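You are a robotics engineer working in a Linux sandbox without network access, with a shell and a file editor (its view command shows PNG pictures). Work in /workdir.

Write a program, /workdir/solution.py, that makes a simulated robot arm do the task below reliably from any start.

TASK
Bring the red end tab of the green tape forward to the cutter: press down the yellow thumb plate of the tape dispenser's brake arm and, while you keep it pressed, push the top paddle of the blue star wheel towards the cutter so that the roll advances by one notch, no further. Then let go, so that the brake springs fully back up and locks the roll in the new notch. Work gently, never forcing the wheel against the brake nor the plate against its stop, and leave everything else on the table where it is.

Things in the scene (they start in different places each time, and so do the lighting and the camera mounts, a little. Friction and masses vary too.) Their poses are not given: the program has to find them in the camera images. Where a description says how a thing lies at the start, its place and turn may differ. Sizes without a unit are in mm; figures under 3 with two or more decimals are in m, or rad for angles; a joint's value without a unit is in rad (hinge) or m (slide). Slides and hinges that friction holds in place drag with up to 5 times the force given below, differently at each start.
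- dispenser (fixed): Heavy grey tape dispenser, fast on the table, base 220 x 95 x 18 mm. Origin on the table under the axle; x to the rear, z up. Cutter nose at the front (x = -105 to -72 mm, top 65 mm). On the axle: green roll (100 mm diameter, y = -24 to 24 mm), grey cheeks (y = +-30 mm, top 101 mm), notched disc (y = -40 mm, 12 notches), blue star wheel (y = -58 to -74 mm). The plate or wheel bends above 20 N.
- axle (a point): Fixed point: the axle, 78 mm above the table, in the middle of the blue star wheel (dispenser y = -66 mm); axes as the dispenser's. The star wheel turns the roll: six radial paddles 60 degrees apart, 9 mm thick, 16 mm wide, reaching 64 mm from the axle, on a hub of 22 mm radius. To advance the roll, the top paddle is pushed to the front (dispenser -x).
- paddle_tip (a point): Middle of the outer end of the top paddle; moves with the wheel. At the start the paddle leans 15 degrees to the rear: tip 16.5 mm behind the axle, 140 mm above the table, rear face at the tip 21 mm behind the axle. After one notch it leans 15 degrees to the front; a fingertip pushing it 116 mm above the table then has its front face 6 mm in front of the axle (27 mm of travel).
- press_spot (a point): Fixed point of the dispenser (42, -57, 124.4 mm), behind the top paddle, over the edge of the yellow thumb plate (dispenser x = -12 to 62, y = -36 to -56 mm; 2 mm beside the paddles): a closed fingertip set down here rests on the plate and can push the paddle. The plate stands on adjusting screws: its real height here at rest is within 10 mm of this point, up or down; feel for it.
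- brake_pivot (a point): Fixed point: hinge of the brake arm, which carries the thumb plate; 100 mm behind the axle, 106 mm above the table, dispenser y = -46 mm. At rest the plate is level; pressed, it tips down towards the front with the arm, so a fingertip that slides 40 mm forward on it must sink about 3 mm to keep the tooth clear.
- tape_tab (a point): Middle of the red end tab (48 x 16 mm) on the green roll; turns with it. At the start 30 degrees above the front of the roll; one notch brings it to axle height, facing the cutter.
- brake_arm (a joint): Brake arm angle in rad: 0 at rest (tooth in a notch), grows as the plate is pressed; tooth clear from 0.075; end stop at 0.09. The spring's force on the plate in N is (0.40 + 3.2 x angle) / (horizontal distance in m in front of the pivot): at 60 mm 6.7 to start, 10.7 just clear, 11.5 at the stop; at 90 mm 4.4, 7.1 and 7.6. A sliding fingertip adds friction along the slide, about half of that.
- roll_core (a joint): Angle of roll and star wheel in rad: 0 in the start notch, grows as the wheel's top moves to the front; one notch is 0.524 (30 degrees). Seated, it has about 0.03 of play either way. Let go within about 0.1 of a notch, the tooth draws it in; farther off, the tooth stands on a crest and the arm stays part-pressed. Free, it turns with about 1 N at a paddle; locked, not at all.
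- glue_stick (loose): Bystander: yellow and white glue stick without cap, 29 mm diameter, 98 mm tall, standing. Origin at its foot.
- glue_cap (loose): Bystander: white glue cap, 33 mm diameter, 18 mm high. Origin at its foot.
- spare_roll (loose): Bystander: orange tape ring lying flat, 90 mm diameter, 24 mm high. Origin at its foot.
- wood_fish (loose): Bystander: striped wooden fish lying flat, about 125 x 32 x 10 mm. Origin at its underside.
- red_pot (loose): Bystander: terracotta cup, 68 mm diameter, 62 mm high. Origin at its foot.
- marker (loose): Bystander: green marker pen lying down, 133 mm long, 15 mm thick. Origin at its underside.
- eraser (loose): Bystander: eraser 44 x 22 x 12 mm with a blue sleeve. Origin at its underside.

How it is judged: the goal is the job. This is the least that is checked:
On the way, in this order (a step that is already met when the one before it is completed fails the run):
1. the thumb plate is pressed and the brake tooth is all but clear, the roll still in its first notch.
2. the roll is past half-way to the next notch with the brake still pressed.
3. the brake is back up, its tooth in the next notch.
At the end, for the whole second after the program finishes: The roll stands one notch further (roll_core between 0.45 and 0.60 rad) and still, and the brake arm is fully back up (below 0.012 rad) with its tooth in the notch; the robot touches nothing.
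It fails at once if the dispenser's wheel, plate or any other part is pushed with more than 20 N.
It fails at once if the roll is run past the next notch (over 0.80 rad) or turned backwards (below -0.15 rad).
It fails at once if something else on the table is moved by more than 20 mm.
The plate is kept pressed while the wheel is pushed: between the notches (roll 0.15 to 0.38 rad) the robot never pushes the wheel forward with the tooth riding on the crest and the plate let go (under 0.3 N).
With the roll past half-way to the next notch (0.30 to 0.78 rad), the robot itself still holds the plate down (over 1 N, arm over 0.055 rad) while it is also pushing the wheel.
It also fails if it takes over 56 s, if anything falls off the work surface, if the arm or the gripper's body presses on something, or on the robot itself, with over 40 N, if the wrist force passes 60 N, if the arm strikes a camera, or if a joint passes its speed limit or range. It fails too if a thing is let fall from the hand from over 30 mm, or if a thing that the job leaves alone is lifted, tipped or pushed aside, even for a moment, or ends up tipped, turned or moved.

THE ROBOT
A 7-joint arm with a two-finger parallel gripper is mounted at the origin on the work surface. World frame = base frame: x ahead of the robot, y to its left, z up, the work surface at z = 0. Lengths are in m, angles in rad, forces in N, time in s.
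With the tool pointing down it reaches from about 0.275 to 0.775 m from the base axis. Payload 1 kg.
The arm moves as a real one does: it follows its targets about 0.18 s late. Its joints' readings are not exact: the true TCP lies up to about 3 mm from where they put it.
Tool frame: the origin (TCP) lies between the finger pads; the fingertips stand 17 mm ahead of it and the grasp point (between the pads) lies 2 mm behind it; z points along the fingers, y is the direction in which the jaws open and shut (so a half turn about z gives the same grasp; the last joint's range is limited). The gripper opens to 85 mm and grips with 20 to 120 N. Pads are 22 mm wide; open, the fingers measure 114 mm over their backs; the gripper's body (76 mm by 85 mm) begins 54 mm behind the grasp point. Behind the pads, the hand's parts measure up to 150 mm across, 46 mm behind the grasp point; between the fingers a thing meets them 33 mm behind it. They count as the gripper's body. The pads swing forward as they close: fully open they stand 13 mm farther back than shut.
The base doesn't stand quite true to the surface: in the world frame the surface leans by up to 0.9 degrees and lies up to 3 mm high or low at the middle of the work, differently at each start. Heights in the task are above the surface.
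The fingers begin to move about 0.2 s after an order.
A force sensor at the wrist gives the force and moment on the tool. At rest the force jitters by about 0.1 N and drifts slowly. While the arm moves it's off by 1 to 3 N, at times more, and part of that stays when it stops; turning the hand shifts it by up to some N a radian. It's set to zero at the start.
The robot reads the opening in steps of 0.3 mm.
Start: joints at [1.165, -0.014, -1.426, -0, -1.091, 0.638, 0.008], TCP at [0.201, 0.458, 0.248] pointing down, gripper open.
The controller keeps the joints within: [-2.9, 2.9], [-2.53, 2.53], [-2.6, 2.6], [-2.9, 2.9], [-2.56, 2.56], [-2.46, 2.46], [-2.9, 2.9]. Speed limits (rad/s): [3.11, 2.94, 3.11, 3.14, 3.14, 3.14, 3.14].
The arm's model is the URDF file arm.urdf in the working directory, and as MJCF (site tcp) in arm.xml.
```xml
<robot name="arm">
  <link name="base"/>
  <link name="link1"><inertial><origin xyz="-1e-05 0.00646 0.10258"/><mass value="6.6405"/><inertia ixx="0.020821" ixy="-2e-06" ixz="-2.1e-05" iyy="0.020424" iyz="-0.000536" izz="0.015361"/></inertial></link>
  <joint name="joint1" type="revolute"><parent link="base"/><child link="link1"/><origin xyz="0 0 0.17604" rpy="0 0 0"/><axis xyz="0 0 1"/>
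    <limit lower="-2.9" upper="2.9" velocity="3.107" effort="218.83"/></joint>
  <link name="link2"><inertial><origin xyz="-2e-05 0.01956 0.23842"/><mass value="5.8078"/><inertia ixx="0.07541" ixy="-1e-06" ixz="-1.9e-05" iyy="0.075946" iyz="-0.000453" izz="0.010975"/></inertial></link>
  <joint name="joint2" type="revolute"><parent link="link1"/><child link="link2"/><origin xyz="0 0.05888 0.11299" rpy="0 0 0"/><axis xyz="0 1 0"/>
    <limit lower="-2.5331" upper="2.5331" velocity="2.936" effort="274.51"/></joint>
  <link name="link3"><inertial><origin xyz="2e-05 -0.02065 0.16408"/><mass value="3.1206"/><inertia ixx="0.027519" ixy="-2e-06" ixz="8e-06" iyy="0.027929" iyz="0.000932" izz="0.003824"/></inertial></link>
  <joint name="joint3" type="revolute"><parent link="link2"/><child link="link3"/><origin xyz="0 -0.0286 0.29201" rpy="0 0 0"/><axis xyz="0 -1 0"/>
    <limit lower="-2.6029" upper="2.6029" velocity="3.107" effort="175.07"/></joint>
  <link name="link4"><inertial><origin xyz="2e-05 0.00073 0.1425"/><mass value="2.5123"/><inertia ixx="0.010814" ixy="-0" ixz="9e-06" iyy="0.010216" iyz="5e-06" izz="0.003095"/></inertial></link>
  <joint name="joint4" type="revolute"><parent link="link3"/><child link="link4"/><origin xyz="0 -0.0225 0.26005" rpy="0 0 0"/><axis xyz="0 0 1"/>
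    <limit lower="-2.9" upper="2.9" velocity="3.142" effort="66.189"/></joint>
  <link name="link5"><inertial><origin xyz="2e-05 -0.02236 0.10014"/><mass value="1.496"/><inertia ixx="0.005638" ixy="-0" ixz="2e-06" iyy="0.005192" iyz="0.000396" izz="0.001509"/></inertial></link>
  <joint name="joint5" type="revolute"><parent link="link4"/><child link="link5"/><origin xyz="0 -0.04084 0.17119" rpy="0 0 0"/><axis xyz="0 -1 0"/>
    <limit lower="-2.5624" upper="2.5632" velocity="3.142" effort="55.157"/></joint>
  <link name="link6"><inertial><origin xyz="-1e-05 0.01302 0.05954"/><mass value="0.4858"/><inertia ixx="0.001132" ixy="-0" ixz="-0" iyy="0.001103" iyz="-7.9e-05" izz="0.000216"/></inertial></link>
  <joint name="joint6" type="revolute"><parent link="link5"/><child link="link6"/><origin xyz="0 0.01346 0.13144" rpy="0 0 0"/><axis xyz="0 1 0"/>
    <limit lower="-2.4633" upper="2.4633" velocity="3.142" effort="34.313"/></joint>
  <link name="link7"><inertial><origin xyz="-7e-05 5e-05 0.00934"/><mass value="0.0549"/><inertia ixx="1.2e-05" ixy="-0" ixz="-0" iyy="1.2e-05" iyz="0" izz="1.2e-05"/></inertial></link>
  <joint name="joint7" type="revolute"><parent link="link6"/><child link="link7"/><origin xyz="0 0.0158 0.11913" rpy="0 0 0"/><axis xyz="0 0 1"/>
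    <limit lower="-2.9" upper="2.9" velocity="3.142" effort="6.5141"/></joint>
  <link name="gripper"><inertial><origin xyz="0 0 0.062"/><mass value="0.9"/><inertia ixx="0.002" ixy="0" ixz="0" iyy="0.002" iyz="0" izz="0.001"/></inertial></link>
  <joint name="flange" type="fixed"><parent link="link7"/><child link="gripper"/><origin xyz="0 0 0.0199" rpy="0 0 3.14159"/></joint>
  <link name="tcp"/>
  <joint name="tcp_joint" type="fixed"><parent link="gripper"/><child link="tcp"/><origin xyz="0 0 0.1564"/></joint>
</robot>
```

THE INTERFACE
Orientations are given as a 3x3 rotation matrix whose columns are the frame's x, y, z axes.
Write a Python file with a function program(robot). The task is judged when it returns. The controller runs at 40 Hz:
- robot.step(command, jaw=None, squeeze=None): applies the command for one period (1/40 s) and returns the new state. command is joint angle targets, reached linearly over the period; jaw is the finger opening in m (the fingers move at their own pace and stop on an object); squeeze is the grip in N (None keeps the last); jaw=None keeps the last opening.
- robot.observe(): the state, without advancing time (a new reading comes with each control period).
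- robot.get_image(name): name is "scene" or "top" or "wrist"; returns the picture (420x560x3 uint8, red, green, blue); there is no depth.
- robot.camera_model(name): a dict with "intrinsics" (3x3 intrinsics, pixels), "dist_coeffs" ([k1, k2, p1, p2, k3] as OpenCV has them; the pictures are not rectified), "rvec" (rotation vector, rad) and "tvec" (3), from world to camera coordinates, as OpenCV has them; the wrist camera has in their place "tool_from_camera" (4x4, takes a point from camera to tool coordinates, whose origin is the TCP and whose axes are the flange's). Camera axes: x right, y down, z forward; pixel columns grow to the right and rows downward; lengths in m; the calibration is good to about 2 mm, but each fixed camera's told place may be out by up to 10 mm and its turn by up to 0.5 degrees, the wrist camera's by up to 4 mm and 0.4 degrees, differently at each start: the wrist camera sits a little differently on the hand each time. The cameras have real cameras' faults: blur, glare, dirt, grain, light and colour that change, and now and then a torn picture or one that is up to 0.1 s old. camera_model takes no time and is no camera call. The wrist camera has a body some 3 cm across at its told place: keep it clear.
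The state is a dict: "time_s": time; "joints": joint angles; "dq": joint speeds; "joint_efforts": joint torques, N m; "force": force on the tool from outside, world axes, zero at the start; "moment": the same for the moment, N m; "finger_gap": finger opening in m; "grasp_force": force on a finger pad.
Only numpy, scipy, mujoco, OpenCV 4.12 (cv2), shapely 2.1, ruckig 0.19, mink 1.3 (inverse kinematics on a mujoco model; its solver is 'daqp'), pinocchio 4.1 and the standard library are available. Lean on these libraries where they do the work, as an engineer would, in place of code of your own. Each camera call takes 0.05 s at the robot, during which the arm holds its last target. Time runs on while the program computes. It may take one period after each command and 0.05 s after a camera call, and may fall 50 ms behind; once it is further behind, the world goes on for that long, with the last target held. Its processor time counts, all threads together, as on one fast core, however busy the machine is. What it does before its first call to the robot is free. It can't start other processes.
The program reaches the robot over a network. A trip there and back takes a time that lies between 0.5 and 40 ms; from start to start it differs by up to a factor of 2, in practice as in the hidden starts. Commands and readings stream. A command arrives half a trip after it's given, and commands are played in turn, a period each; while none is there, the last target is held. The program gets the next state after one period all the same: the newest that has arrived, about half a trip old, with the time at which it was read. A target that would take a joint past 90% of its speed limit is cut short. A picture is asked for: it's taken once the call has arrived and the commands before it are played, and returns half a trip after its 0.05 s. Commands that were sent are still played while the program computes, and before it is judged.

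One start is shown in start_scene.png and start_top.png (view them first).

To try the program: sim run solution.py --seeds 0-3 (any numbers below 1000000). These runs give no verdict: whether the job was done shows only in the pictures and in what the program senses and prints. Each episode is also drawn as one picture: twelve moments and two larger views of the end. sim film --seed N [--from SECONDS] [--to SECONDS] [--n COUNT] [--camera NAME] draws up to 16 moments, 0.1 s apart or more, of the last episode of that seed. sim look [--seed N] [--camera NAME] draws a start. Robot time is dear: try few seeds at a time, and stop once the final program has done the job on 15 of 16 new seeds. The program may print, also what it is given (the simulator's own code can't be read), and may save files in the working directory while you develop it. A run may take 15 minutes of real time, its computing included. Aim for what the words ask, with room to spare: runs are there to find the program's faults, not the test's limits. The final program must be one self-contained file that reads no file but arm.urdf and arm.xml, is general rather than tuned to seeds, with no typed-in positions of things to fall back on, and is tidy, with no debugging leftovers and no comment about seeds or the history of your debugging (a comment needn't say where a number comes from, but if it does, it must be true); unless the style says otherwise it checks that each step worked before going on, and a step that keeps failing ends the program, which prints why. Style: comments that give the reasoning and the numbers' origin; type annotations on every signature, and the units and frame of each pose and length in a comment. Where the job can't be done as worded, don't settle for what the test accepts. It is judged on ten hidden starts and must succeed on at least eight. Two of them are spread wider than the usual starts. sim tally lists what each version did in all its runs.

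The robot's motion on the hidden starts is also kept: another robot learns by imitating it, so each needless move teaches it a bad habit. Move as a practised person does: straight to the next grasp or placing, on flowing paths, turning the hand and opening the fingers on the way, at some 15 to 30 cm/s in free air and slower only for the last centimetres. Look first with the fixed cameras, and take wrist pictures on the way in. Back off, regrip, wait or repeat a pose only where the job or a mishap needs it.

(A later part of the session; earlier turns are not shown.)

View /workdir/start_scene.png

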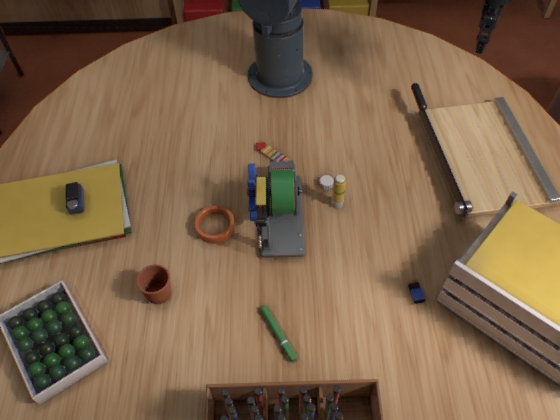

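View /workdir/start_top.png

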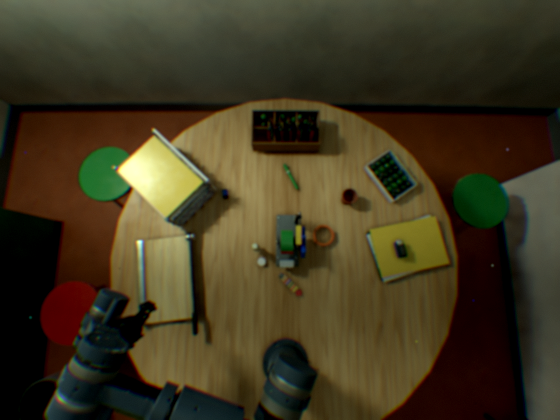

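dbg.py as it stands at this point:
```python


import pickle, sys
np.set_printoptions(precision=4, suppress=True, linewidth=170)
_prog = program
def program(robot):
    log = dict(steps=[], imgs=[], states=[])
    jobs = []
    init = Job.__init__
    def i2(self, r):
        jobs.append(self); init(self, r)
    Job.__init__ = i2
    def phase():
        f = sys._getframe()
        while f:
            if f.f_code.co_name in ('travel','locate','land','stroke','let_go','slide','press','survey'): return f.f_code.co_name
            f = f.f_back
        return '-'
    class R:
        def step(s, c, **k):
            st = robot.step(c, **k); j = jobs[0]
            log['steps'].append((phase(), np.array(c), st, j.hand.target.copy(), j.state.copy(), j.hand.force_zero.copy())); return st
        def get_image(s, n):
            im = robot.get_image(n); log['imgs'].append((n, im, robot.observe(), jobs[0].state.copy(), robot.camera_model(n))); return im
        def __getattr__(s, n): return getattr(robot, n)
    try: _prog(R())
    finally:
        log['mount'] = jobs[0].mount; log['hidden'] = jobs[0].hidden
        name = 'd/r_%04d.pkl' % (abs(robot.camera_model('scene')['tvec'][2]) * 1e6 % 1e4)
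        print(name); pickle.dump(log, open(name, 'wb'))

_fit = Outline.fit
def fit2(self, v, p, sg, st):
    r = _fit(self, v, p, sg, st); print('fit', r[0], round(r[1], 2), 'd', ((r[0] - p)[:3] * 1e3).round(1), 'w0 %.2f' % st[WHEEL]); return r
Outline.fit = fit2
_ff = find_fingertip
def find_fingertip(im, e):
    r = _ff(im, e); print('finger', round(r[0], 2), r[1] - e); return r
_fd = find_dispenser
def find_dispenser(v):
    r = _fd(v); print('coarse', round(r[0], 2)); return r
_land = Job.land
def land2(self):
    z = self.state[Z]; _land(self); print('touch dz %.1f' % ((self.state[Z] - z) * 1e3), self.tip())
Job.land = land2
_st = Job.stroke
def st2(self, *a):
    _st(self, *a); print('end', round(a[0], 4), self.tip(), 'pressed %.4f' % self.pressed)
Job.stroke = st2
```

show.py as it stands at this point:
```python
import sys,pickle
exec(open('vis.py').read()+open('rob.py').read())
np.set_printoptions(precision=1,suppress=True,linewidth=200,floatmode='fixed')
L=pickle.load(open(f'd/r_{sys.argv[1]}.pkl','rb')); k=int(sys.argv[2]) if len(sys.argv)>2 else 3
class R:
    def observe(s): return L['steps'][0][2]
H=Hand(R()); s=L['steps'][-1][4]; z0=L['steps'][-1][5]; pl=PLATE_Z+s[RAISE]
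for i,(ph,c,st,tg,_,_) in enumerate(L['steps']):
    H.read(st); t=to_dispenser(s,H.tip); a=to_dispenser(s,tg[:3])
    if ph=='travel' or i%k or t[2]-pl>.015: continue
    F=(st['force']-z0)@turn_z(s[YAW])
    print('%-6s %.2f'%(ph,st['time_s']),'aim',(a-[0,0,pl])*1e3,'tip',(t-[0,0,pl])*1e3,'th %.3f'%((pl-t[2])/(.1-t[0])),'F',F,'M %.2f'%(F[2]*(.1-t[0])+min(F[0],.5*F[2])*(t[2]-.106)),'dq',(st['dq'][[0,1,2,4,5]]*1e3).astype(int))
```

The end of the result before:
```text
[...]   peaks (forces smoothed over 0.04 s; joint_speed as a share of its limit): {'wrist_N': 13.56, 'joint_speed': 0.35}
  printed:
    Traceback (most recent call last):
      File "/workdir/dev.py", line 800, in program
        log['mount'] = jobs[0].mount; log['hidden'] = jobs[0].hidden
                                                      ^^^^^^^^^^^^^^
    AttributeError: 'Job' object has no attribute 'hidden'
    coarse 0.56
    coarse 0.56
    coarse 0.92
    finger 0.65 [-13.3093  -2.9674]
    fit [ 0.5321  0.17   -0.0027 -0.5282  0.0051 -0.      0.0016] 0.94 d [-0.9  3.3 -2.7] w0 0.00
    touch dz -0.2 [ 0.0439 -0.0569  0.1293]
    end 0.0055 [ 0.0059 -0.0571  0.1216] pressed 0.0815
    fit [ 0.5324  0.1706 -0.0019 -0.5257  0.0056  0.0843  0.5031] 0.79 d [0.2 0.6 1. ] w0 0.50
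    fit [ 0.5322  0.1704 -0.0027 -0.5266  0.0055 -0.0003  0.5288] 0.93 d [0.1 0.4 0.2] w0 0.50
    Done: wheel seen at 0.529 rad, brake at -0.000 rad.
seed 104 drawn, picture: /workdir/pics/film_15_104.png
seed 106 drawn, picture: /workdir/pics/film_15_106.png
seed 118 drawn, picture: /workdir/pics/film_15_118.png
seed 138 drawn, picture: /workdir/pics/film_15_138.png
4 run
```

```bash
cd /workdir; sed -i "s/log\['hidden'\] = jobs\[0\].hidden/log['hidden'] = (HAND_OUTLINE + jobs[0].tip_pixel).astype(np.float32)/; s/j.hand.force_zero.copy()))/j.hand.force_zero.copy(), j.pressed))/" dbg.py; sed -i "s/(ph,c,st,tg,_,_)/(ph,c,st,tg,_,_,pr)/; s/'F',F,'M %.2f'%(F\[2\]\*(.1-t\[0\])+min(F\[0\],.5\*F\[2\])/'pr %.3f'%pr,'F',F,'M %.2f'%(F[2]*(.1-t[0])+min(F[0],F[2])/; s/t\[2\]-pl>.015/t[2]-pl>.004/" show.py; cat vis.py rob.py dbg.py > dev.py; sim run dev.py --seeds 104,118 | tee o.txt; for n in $(grep -o 'r_[0-9]*' o.txt | cut -c3-); do python3 show.py $n; done
```

```text
seed 104: ran (11.16 s, 0.2 s of it while the program computed)
  peaks (forces smoothed over 0.04 s; joint_speed as a share of its limit): {'wrist_N': 14.2, 'joint_speed': 0.29}
  printed:
    coarse 0.81
    finger 0.77 [-5.3035  4.7848]
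    fit [ 0.482  -0.0476 -0.0005 -0.7682 -0.0019 -0.     -0.0143] 0.93 d [-6.8 -3.  -0.5] w0 0.00
    touch dz 0.4 [ 0.0448 -0.0569  0.1223]
    end 0.0073 [ 0.0078 -0.057   0.115 ] pressed 0.0784
    fit [ 0.4835 -0.0474 -0.0003 -0.7681 -0.0019  0.0745  0.5098] 0.79 d [ 1.5  0.2 -0.2] w0 0.47
    fit [ 0.4827 -0.0476 -0.0001 -0.7671 -0.0019  0.0002  0.5129] 0.88 d [ 0.7  0.  -0. ] w0 0.50
    Done: wheel seen at 0.513 rad, brake at 0.000 rad.
    d/r_8588.pkl
seed 118: ran (10.24 s, 0.1 s of it while the program computed)
  peaks (forces smoothed over 0.04 s; joint_speed as a share of its limit): {'wrist_N': 15.01, 'joint_speed': 0.31}
  printed:
    coarse 0.98
    finger 0.63 [-6.0538 -1.204 ]
    fit [ 0.5077  0.1999 -0.0017  0.1351  0.0049 -0.     -0.0095] 0.83 d [ 0.1  7.9 -1.7] w0 0.00
    touch dz 3.4 [ 0.0457 -0.057   0.1292]
    end 0.0055 [ 0.006  -0.057   0.1217] pressed 0.0764
    fit [ 0.5088  0.1998 -0.0008  0.1364  0.0053  0.0755  0.5073] 0.7 d [ 1.1 -0.1 -2.5] w0 0.53
    fit [ 0.5083  0.1992 -0.0002  0.1353  0.005   0.0041  0.526 ] 0.83 d [ 0.6 -0.7 -1.9] w0 0.50
    Done: wheel seen at 0.526 rad, brake at 0.004 rad.
    d/r_7067.pkl
seed 104 drawn, picture: /workdir/pics/film_17_104.png
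seed 118 drawn, picture: /workdir/pics/film_17_118.png
2 run
land   5.01 aim [ 45.5 -57.0   1.1] tip [ 46.9 -56.9   3.2] th -0.061 pr 0.085 F [-0.0 -0.2  0.0] M -0.00 dq [  6 -12 -34   0 -20]
land   5.08 aim [ 44.9 -57.0   0.2] tip [ 46.3 -56.9   2.3] th -0.043 pr 0.085 F [ 0.0 -0.1  0.0] M 0.00 dq [ 10 -10 -36   0 -26]
land   5.16 aim [ 44.3 -57.0  -0.7] tip [ 45.7 -56.9   1.4] th -0.026 pr 0.085 F [-0.1 -0.0  0.1] M 0.00 dq [  8  -9 -33   0 -25]
land   5.23 aim [ 43.7 -57.0  -1.6] tip [ 45.1 -57.0   0.5] th -0.010 pr 0.085 F [-0.1  0.1  0.1] M 0.01 dq [  9 -12 -32   0 -24]
land   5.31 aim [ 43.1 -57.0  -2.5] tip [ 44.8 -56.9  -0.2] th 0.003 pr 0.085 F [ 1.4 -2.1  5.5] M 0.33 dq [  5 -15 -24  -1 -25]
stroke 5.38 aim [ 42.6 -57.0  -3.4] tip [ 44.7 -56.8  -0.5] th 0.009 pr 0.085 F [ 2.9 -3.4  5.9] M 0.37 dq [  1 -16 -29   1 -27]
stroke 5.46 aim [ 42.2 -57.1  -4.1] tip [ 44.4 -56.7  -1.1] th 0.021 pr 0.085 F [ 4.1 -3.9  6.5] M 0.43 dq [  6 -12 -31   1 -30]
stroke 5.53 aim [ 41.8 -57.1  -4.6] tip [ 44.1 -56.6  -1.8] th 0.033 pr 0.085 F [ 5.5 -4.7  6.8] M 0.46 dq [  8  -8 -26   0 -30]
stroke 5.61 aim [ 41.4 -57.1  -5.0] tip [ 43.8 -56.6  -2.5] th 0.044 pr 0.085 F [ 5.9 -4.0  7.5] M 0.51 dq [  8  -6 -27   0 -20]
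stroke 5.68 aim [ 41.1 -57.2  -5.3] tip [ 43.5 -56.5  -2.9] th 0.052 pr 0.085 F [ 6.4 -3.5  8.1] M 0.54 dq [  5 -10 -21   0 -16]
stroke 5.76 aim [ 40.7 -57.3  -5.6] tip [ 43.1 -56.4  -3.3] th 0.058 pr 0.085 F [ 6.9 -2.9  8.4] M 0.57 dq [  6 -10 -17   0 -15]
stroke 5.83 aim [ 40.3 -57.3  -5.8] tip [ 42.8 -56.3  -3.6] th 0.063 pr 0.085 F [ 7.4 -1.9  8.7] M 0.59 dq [  3 -13 -17  -1 -11]
stroke 5.91 aim [ 39.9 -57.4  -5.9] tip [ 42.5 -56.3  -3.8] th 0.066 pr 0.085 F [ 7.6 -1.0  8.8] M 0.60 dq [  6 -14 -16  -2 -10]
stroke 5.98 aim [ 39.6 -57.5  -6.1] tip [ 42.1 -56.3  -4.0] th 0.069 pr 0.085 F [ 7.7 -0.1  8.5] M 0.59 dq [  4 -14 -18  -1  -5]
stroke 6.06 aim [ 39.2 -57.6  -6.3] tip [ 41.7 -56.4  -4.2] th 0.072 pr 0.085 F [7.8 0.8 8.9] M 0.61 dq [  3 -13 -18   0  -3]
stroke 6.13 aim [ 38.8 -57.6  -6.4] tip [ 41.3 -56.5  -4.3] th 0.074 pr 0.085 F [7.8 1.2 8.9] M 0.62 dq [  5 -15 -17   0   0]
stroke 6.21 aim [ 38.4 -57.7  -6.5] tip [ 40.9 -56.5  -4.5] th 0.076 pr 0.085 F [7.6 1.5 8.8] M 0.61 dq [  1 -14 -19  -2   0]
stroke 6.28 aim [ 38.0 -57.7  -6.6] tip [ 40.5 -56.6  -4.7] th 0.078 pr 0.085 F [7.7 1.8 9.0] M 0.63 dq [  3 -13 -17  -2  -4]
stroke 6.36 aim [ 37.3 -57.7  -6.7] tip [ 40.0 -56.7  -4.8] th 0.080 pr 0.085 F [7.8 1.8 9.2] M 0.65 dq [  5 -18 -17   0  -1]
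stroke 6.43 aim [ 36.4 -57.7  -6.8] tip [ 39.5 -56.8  -4.9] th 0.081 pr 0.085 F [7.7 1.3 9.5] M 0.66 dq [  7 -17 -24   0  -1]
stroke 6.51 aim [ 35.3 -57.8  -6.9] tip [ 38.9 -56.9  -5.0] th 0.082 pr 0.085 F [7.7 1.0 9.3] M 0.66 dq [  9 -28 -34   1   0]
stroke 6.58 aim [ 34.0 -57.8  -7.0] tip [ 38.0 -57.0  -5.2] th 0.083 pr 0.085 F [7.9 0.8 9.5] M 0.68 dq [ 11 -34 -42   0   0]
stroke 6.66 aim [ 32.6 -57.7  -7.2] tip [ 37.0 -57.0  -5.3] th 0.084 pr 0.085 F [9.2 0.0 9.3] M 0.69 dq [ 13 -44 -45   0 -13]
stroke 6.73 aim [ 31.3 -57.7  -7.3] tip [ 36.0 -57.0  -5.3] th 0.083 pr 0.085 F [ 9.2 -0.5 11.0] M 0.80 dq [ 15 -49 -45   0   0]
stroke 6.81 aim [ 29.9 -57.7  -7.4] tip [ 34.8 -56.9  -5.2] th 0.080 pr 0.085 F [ 9.4 -0.5 10.6] M 0.80 dq [ 21 -49 -53   0  -1]
stroke 6.88 aim [ 28.6 -57.8  -7.6] tip [ 33.4 -56.9  -5.4] th 0.081 pr 0.085 F [ 9.0 -0.3 10.4] M 0.79 dq [ 19 -48 -55   0   0]
stroke 6.96 aim [ 27.2 -57.8  -7.8] tip [ 31.9 -56.9  -5.6] th 0.082 pr 0.085 F [ 8.9  0.1 10.4] M 0.80 dq [ 17 -51 -56   0  -3]
stroke 7.03 aim [ 25.9 -57.8  -7.9] tip [ 30.5 -56.9  -5.8] th 0.083 pr 0.085 F [ 8.6 -0.3 10.1] M 0.80 dq [ 21 -52 -55   2  -3]
stroke 7.11 aim [ 24.5 -57.8  -8.0] tip [ 29.1 -56.9  -6.0] th 0.085 pr 0.085 F [ 8.5 -0.1 10.1] M 0.81 dq [ 19 -51 -54  -1  -1]
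stroke 7.18 aim [ 23.2 -57.8  -8.1] tip [ 27.8 -56.9  -6.2] th 0.085 pr 0.085 F [ 8.2 -0.0  9.8] M 0.79 dq [ 20 -52 -54   0  -3]
stroke 7.26 aim [ 21.8 -57.8  -8.2] tip [ 26.4 -57.0  -6.3] th 0.086 pr 0.085 F [8.1 0.1 9.6] M 0.79 dq [ 21 -53 -53   0  -1]
stroke 7.33 aim [ 20.5 -57.8  -8.3] tip [ 25.0 -57.0  -6.4] th 0.086 pr 0.085 F [8.1 0.2 9.6] M 0.80 dq [ 17 -50 -54  -1  -3]
stroke 7.41 aim [ 19.1 -57.8  -8.4] tip [ 23.7 -57.0  -6.6] th 0.086 pr 0.085 F [8.2 0.0 9.5] M 0.80 dq [ 21 -51 -53   0   0]
stroke 7.48 aim [ 17.8 -57.8  -8.5] tip [ 22.3 -57.0  -6.6] th 0.086 pr 0.085 F [8.2 0.3 9.6] M 0.83 dq [ 19 -52 -55   0   0]
stroke 7.56 aim [ 16.4 -57.8  -8.6] tip [ 21.0 -57.0  -6.8] th 0.086 pr 0.085 F [8.1 0.1 9.5] M 0.83 dq [ 17 -50 -53  -1  -1]
stroke 7.63 aim [ 15.1 -57.8  -8.8] tip [ 19.6 -57.0  -6.9] th 0.085 pr 0.085 F [8.4 0.0 9.5] M 0.84 dq [ 19 -52 -51  -1  -3]
stroke 7.71 aim [ 13.7 -57.8  -8.9] tip [ 18.3 -57.0  -7.0] th 0.085 pr 0.085 F [ 8.7 -0.2  9.8] M 0.88 dq [ 20 -50 -53   0  -2]
stroke 7.78 aim [ 12.4 -57.8  -8.9] tip [ 16.9 -57.0  -7.1] th 0.085 pr 0.084 F [8.0 0.2 9.4] M 0.86 dq [ 18 -53 -52   0   3]
stroke 7.86 aim [ 11.0 -57.8  -9.0] tip [ 15.5 -57.0  -7.2] th 0.085 pr 0.083 F [8.0 0.3 9.7] M 0.89 dq [ 19 -51 -52  -1   0]
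stroke 7.93 aim [  9.7 -57.8  -9.1] tip [ 14.2 -57.0  -7.3] th 0.085 pr 0.082 F [8.1 0.3 9.4] M 0.88 dq [ 19 -53 -54   0  -2]
stroke 8.01 aim [  8.6 -57.8  -9.1] tip [ 12.8 -57.0  -7.4] th 0.085 pr 0.081 F [7.7 0.2 9.5] M 0.90 dq [ 22 -52 -53   0   0]
stroke 8.08 aim [  7.9 -57.8  -9.0] tip [ 11.5 -57.0  -7.5] th 0.085 pr 0.080 F [ 7.4 -0.1  9.3] M 0.89 dq [ 19 -47 -48  -1   0]
stroke 8.16 aim [  7.5 -57.8  -9.0] tip [ 10.3 -57.0  -7.6] th 0.085 pr 0.079 F [7.3 0.3 8.8] M 0.85 dq [ 13 -36 -39   3  -2]
stroke 8.23 aim [  7.2 -57.8  -8.9] tip [  9.5 -57.0  -7.6] th 0.084 pr 0.079 F [7.0 0.2 8.0] M 0.79 dq [  9 -29 -26  -2   0]
stroke 8.31 aim [  7.0 -57.8  -8.8] tip [  9.0 -57.0  -7.6] th 0.084 pr 0.078 F [6.9 0.1 7.1] M 0.71 dq [  8 -22 -17   0  -2]
stroke 8.38 aim [  6.9 -57.8  -8.7] tip [  8.6 -57.0  -7.6] th 0.084 pr 0.078 F [ 7.0 -0.0  6.6] M 0.66 dq [  3 -12 -11   0   2]
stroke 8.46 aim [  6.7 -57.8  -8.6] tip [  8.4 -57.0  -7.6] th 0.083 pr 0.078 F [ 7.2 -0.1  6.1] M 0.62 dq [ 2 -7 -6 -1  0]
stroke 8.53 aim [  6.6 -57.8  -8.6] tip [  8.3 -57.0  -7.6] th 0.083 pr 0.078 F [7.2 0.1 5.7] M 0.58 dq [ 0 -7 -8  0  2]
stroke 8.61 aim [  6.4 -57.8  -8.5] tip [  8.1 -57.0  -7.6] th 0.083 pr 0.078 F [ 7.3 -0.1  5.7] M 0.57 dq [ 0 -7 -4  0 -3]
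stroke 8.68 aim [  6.3 -57.8  -8.4] tip [  8.0 -57.0  -7.6] th 0.082 pr 0.078 F [ 7.2 -0.3  5.7] M 0.58 dq [ 2 -5 -5  1  0]
stroke 8.76 aim [  6.1 -57.8  -8.4] tip [  7.9 -57.0  -7.5] th 0.082 pr 0.078 F [ 7.2 -0.4  5.8] M 0.58 dq [ 3 -9 -4  0 -2]
let_go 8.88 aim [  6.0 -57.8  -8.4] tip [  7.7 -57.0  -7.5] th 0.081 pr 0.078 F [ 7.2 -0.7  5.6] M 0.57 dq [ 2 -4 -5 -1  0]
let_go 8.96 aim [  6.3 -57.8  -7.7] tip [  7.6 -57.0  -7.4] th 0.080 pr 0.078 F [ 7.0 -0.6  5.6] M 0.57 dq [ 0 -6  1  2  0]
let_go 9.03 aim [  7.1 -57.7  -5.1] tip [  7.6 -57.0  -7.3] th 0.079 pr 0.078 F [ 6.2 -0.9  6.0] M 0.61 dq [ 0 -2  0  0  0]
let_go 9.11 aim [  8.7 -57.7  -0.2] tip [  7.6 -56.9  -7.2] th 0.078 pr 0.078 F [ 5.7 -1.1  6.2] M 0.63 dq [ 0 -5 -1 -1  0]
let_go 9.18 aim [ 11.0 -57.6   7.0] tip [  7.5 -57.0  -6.7] th 0.073 pr 0.078 F [6.9 0.3 5.3] M 0.54 dq [ 0 -1 37 -3 68]
let_go 9.26 aim [ 13.8 -57.5  15.8] tip [  7.3 -57.1  -3.7] th 0.040 pr 0.078 F [4.6 0.7 5.0] M 0.52 dq [  0   0 125  -1 168]
let_go 9.33 aim [ 16.9 -57.3  25.2] tip [  7.8 -57.2   2.3] th -0.025 pr 0.078 F [-0.5  0.8 -0.2] M -0.03 dq [-26   0 207  -2 275]
land   4.13 aim [ 46.1 -57.0   0.8] tip [ 47.6 -57.0   3.2] th -0.062 pr 0.085 F [-0.0  0.1 -0.0] M -0.00 dq [  1 -10 -42  -2 -27]
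land   4.21 aim [ 45.6 -57.0  -0.1] tip [ 47.0 -57.0   2.2] th -0.042 pr 0.085 F [ 0.1  0.0 -0.0] M -0.00 dq [  4 -14 -41   1 -28]
land   4.28 aim [ 45.1 -57.0  -1.0] tip [ 46.4 -57.0   1.2] th -0.022 pr 0.085 F [-0.4  0.1  0.0] M -0.01 dq [  3 -10 -39   0 -23]
land   4.36 aim [ 44.6 -57.0  -1.9] tip [ 45.8 -57.0   0.2] th -0.004 pr 0.085 F [-0.0 -0.1 -0.2] M -0.02 dq [  0 -13 -38  -3 -27]
stroke 4.43 aim [ 44.1 -57.0  -2.8] tip [ 45.7 -57.0  -0.2] th 0.004 pr 0.085 F [ 0.6 -0.9  6.5] M 0.37 dq [  0 -21 -24   0 -22]
stroke 4.51 aim [ 43.7 -57.0  -3.6] tip [ 45.6 -57.0  -0.4] th 0.008 pr 0.085 F [ 0.8 -1.0  6.4] M 0.37 dq [ -2 -15 -31   0 -27]
stroke 4.58 aim [ 43.3 -57.0  -4.4] tip [ 45.4 -56.9  -1.0] th 0.019 pr 0.085 F [ 1.2 -1.1  7.4] M 0.43 dq [  0 -14 -31   0 -27]
stroke 4.66 aim [ 42.9 -57.0  -4.9] tip [ 45.1 -56.9  -1.7] th 0.032 pr 0.085 F [ 1.9 -1.1  7.8] M 0.47 dq [  0 -11 -29   0 -24]
stroke 4.73 aim [ 42.5 -57.0  -5.3] tip [ 44.8 -56.9  -2.3] th 0.043 pr 0.085 F [ 2.1 -1.2  8.4] M 0.51 dq [  4 -10 -27   0 -21]
stroke 4.81 aim [ 42.2 -57.0  -5.6] tip [ 44.6 -56.9  -2.8] th 0.051 pr 0.085 F [ 3.2 -1.3  8.7] M 0.55 dq [  2 -12 -24   0 -22]
stroke 4.88 aim [ 41.8 -57.0  -5.8] tip [ 44.4 -56.9  -3.2] th 0.057 pr 0.085 F [ 4.2 -1.5  8.5] M 0.56 dq [  3 -14 -25  -1 -15]
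stroke 4.96 aim [ 41.4 -57.1  -6.0] tip [ 44.2 -56.9  -3.5] th 0.062 pr 0.085 F [ 5.4 -1.5  8.7] M 0.59 dq [  1  -9 -20   3 -12]
stroke 5.03 aim [ 41.0 -57.1  -6.2] tip [ 44.1 -56.9  -3.7] th 0.066 pr 0.085 F [ 6.8 -1.7  8.5] M 0.61 dq [  3 -13 -20   1 -14]
stroke 5.11 aim [ 40.7 -57.1  -6.4] tip [ 43.7 -56.9  -3.9] th 0.069 pr 0.085 F [ 6.8 -0.9  8.6] M 0.61 dq [  3 -12 -20   0   0]
stroke 5.18 aim [ 40.3 -57.1  -6.5] tip [ 43.1 -56.8  -4.1] th 0.073 pr 0.085 F [ 6.7 -0.6  8.7] M 0.63 dq [  4 -12 -25   1   1]
stroke 5.26 aim [ 39.9 -57.1  -6.6] tip [ 42.5 -56.8  -4.3] th 0.076 pr 0.085 F [ 6.9 -0.4  9.0] M 0.65 dq [  0 -15 -21   1  -1]
stroke 5.33 aim [ 39.5 -57.1  -6.7] tip [ 42.1 -56.8  -4.5] th 0.079 pr 0.085 F [7.1 0.0 9.2] M 0.67 dq [  0 -16 -20  -1 -12]
stroke 5.41 aim [ 38.9 -57.2  -6.8] tip [ 41.7 -56.9  -4.6] th 0.080 pr 0.085 F [7.2 0.1 9.1] M 0.66 dq [  1 -17 -20   3  -1]
stroke 5.48 aim [ 38.1 -57.2  -6.9] tip [ 41.3 -56.9  -4.7] th 0.081 pr 0.085 F [6.9 0.3 9.2] M 0.67 dq [  1 -21 -22   0  -2]
stroke 5.56 aim [ 37.0 -57.2  -7.0] tip [ 40.7 -56.9  -4.8] th 0.082 pr 0.085 F [6.9 0.2 9.2] M 0.67 dq [  2 -27 -35   1  -6]
stroke 5.63 aim [ 35.8 -57.2  -7.1] tip [ 39.9 -56.9  -5.0] th 0.083 pr 0.085 F [7.0 0.4 9.0] M 0.67 dq [  3 -37 -49   0  -8]
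stroke 5.71 aim [ 34.4 -57.2  -7.3] tip [ 38.9 -57.0  -5.1] th 0.083 pr 0.085 F [6.9 0.2 9.3] M 0.69 dq [  0 -46 -56   2 -11]
stroke 5.78 aim [ 33.1 -57.2  -7.4] tip [ 37.7 -57.0  -5.2] th 0.084 pr 0.085 F [6.8 0.0 8.8] M 0.67 dq [  3 -50 -63   1  -9]
stroke 5.86 aim [ 31.7 -57.2  -7.5] tip [ 36.5 -57.0  -5.4] th 0.085 pr 0.085 F [ 8.1 -0.2  8.8] M 0.71 dq [  4 -53 -66   4 -32]
stroke 5.93 aim [ 30.4 -57.2  -7.6] tip [ 35.8 -57.0  -5.3] th 0.082 pr 0.085 F [ 9.5 -0.6 10.1] M 0.82 dq [  4 -59 -64   0 -15]
stroke 6.01 aim [ 29.0 -57.2  -7.8] tip [ 34.5 -57.0  -5.1] th 0.078 pr 0.085 F [ 9.7 -0.4 11.6] M 0.94 dq [  3 -62 -62   0  -8]
stroke 6.08 aim [ 27.7 -57.2  -8.1] tip [ 33.2 -57.0  -5.0] th 0.075 pr 0.085 F [ 9.7 -0.4 11.5] M 0.94 dq [  7 -59 -67  -4  -6]
stroke 6.16 aim [ 26.3 -57.2  -8.3] tip [ 31.7 -56.9  -5.2] th 0.077 pr 0.085 F [ 9.3 -0.1 10.9] M 0.92 dq [  6 -56 -71   2  -7]
stroke 6.23 aim [ 25.0 -57.2  -8.5] tip [ 30.1 -56.9  -5.7] th 0.081 pr 0.085 F [ 9.5 -0.1 10.9] M 0.93 dq [  5 -53 -75  -2  -9]
stroke 6.31 aim [ 23.6 -57.2  -8.6] tip [ 28.6 -57.0  -6.0] th 0.084 pr 0.085 F [ 9.3  0.0 10.9] M 0.94 dq [  2 -53 -69   0 -11]
stroke 6.38 aim [ 22.3 -57.2  -8.7] tip [ 27.2 -57.0  -6.3] th 0.086 pr 0.085 F [ 8.9 -0.0 10.4] M 0.91 dq [  3 -56 -70   3 -11]
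stroke 6.46 aim [ 20.9 -57.2  -8.8] tip [ 25.8 -57.0  -6.4] th 0.087 pr 0.085 F [ 8.5 -0.2 10.1] M 0.89 dq [  5 -59 -67   0 -10]
stroke 6.53 aim [ 19.6 -57.2  -8.8] tip [ 24.4 -57.0  -6.5] th 0.087 pr 0.085 F [ 8.7 -0.1 10.0] M 0.90 dq [  3 -59 -70  -4 -10]
stroke 6.61 aim [ 18.2 -57.2  -8.9] tip [ 23.1 -57.0  -6.7] th 0.087 pr 0.085 F [8.1 0.2 9.9] M 0.90 dq [  5 -58 -67   0 -10]
stroke 6.68 aim [ 16.9 -57.2  -9.0] tip [ 21.7 -57.0  -6.8] th 0.087 pr 0.085 F [ 8.0 -0.1  9.9] M 0.91 dq [  2 -56 -65   2  -9]
stroke 6.76 aim [ 15.5 -57.2  -9.1] tip [ 20.4 -57.0  -6.9] th 0.086 pr 0.085 F [ 8.0 -0.1  9.5] M 0.89 dq [  1 -57 -67  -1 -11]
stroke 6.83 aim [ 14.2 -57.2  -9.2] tip [ 19.0 -57.0  -7.0] th 0.086 pr 0.085 F [ 8.0 -0.2  9.7] M 0.92 dq [  3 -58 -69  -1 -11]
stroke 6.91 aim [ 12.8 -57.2  -9.3] tip [ 17.7 -57.0  -7.1] th 0.086 pr 0.084 F [ 8.2 -0.2  9.6] M 0.92 dq [  5 -56 -65   1 -10]
stroke 6.98 aim [ 11.5 -57.2  -9.3] tip [ 16.3 -57.0  -7.2] th 0.086 pr 0.083 F [ 8.0 -0.1  9.3] M 0.91 dq [  6 -58 -66   0  -7]
stroke 7.06 aim [ 10.1 -57.2  -9.4] tip [ 15.0 -57.0  -7.3] th 0.085 pr 0.082 F [ 7.4 -0.0  9.7] M 0.94 dq [  5 -59 -67  -1  -7]
stroke 7.13 aim [  8.8 -57.2  -9.4] tip [ 13.6 -57.0  -7.3] th 0.085 pr 0.080 F [ 7.4 -0.4  9.9] M 0.97 dq [  4 -61 -68   2  -8]
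stroke 7.21 aim [  7.4 -57.2  -9.4] tip [ 12.2 -57.0  -7.4] th 0.084 pr 0.079 F [ 7.6 -0.2  9.1] M 0.92 dq [  1 -58 -64   0  -9]
stroke 7.28 aim [  6.4 -57.2  -9.3] tip [ 10.8 -57.0  -7.5] th 0.084 pr 0.077 F [7.6 0.1 8.9] M 0.91 dq [  5 -58 -67  -1  -7]
stroke 7.36 aim [  5.8 -57.2  -9.3] tip [  9.5 -57.0  -7.6] th 0.084 pr 0.076 F [ 7.2 -0.0  8.4] M 0.87 dq [  1 -53 -59  -2  -1]
stroke 7.43 aim [  5.4 -57.2  -9.1] tip [  8.3 -57.0  -7.6] th 0.083 pr 0.076 F [7.1 0.1 7.5] M 0.80 dq [  6 -40 -44  -2  -5]
stroke 7.51 aim [  5.2 -57.2  -9.0] tip [  7.5 -57.0  -7.7] th 0.083 pr 0.076 F [7.0 0.2 6.6] M 0.72 dq [  3 -25 -28   0  -1]
stroke 7.58 aim [  5.1 -57.2  -8.9] tip [  7.0 -57.0  -7.7] th 0.083 pr 0.076 F [7.4 0.3 5.9] M 0.64 dq [  1 -17 -19  -3  -1]
stroke 7.66 aim [  4.9 -57.2  -8.8] tip [  6.7 -57.0  -7.7] th 0.082 pr 0.076 F [7.3 0.5 5.3] M 0.58 dq [  0  -9 -12   2   1]
stroke 7.73 aim [  4.8 -57.2  -8.7] tip [  6.5 -57.0  -7.7] th 0.082 pr 0.076 F [7.3 0.5 4.9] M 0.54 dq [  0  -7 -10  -2   0]
stroke 7.81 aim [  4.6 -57.2  -8.6] tip [  6.3 -57.0  -7.7] th 0.082 pr 0.076 F [7.5 0.6 4.4] M 0.49 dq [-1 -7 -9  0 -2]
stroke 7.88 aim [  4.5 -57.2  -8.6] tip [  6.1 -57.0  -7.6] th 0.081 pr 0.076 F [7.4 0.6 4.3] M 0.47 dq [ 0 -8 -7  0  1]
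let_go 8.01 aim [  4.4 -57.2  -8.5] tip [  5.9 -57.0  -7.6] th 0.080 pr 0.076 F [7.4 0.3 4.4] M 0.48 dq [ 0 -8 -2  1  0]
let_go 8.08 aim [  4.6 -57.2  -7.8] tip [  5.8 -57.0  -7.5] th 0.079 pr 0.076 F [7.4 0.2 4.2] M 0.47 dq [ 0 -2 -1  0  1]
let_go 8.16 aim [  5.4 -57.2  -5.2] tip [  5.8 -57.0  -7.3] th 0.078 pr 0.076 F [6.6 0.1 4.8] M 0.53 dq [-1 -2  2 -2  0]
let_go 8.23 aim [  7.0 -57.2  -0.3] tip [  5.8 -57.0  -7.3] th 0.077 pr 0.076 F [6.3 0.1 5.1] M 0.56 dq [1 1 1 0 0]
let_go 8.31 aim [  9.3 -57.2   6.9] tip [  5.9 -57.0  -6.8] th 0.072 pr 0.076 F [4.9 0.1 5.2] M 0.57 dq [ 1  0 45  0 74]
let_go 8.38 aim [ 12.1 -57.1  15.7] tip [  5.8 -57.0  -3.2] th 0.034 pr 0.076 F [3.4 0.3 3.2] M 0.37 dq [ -1   3 153   0 194]
```

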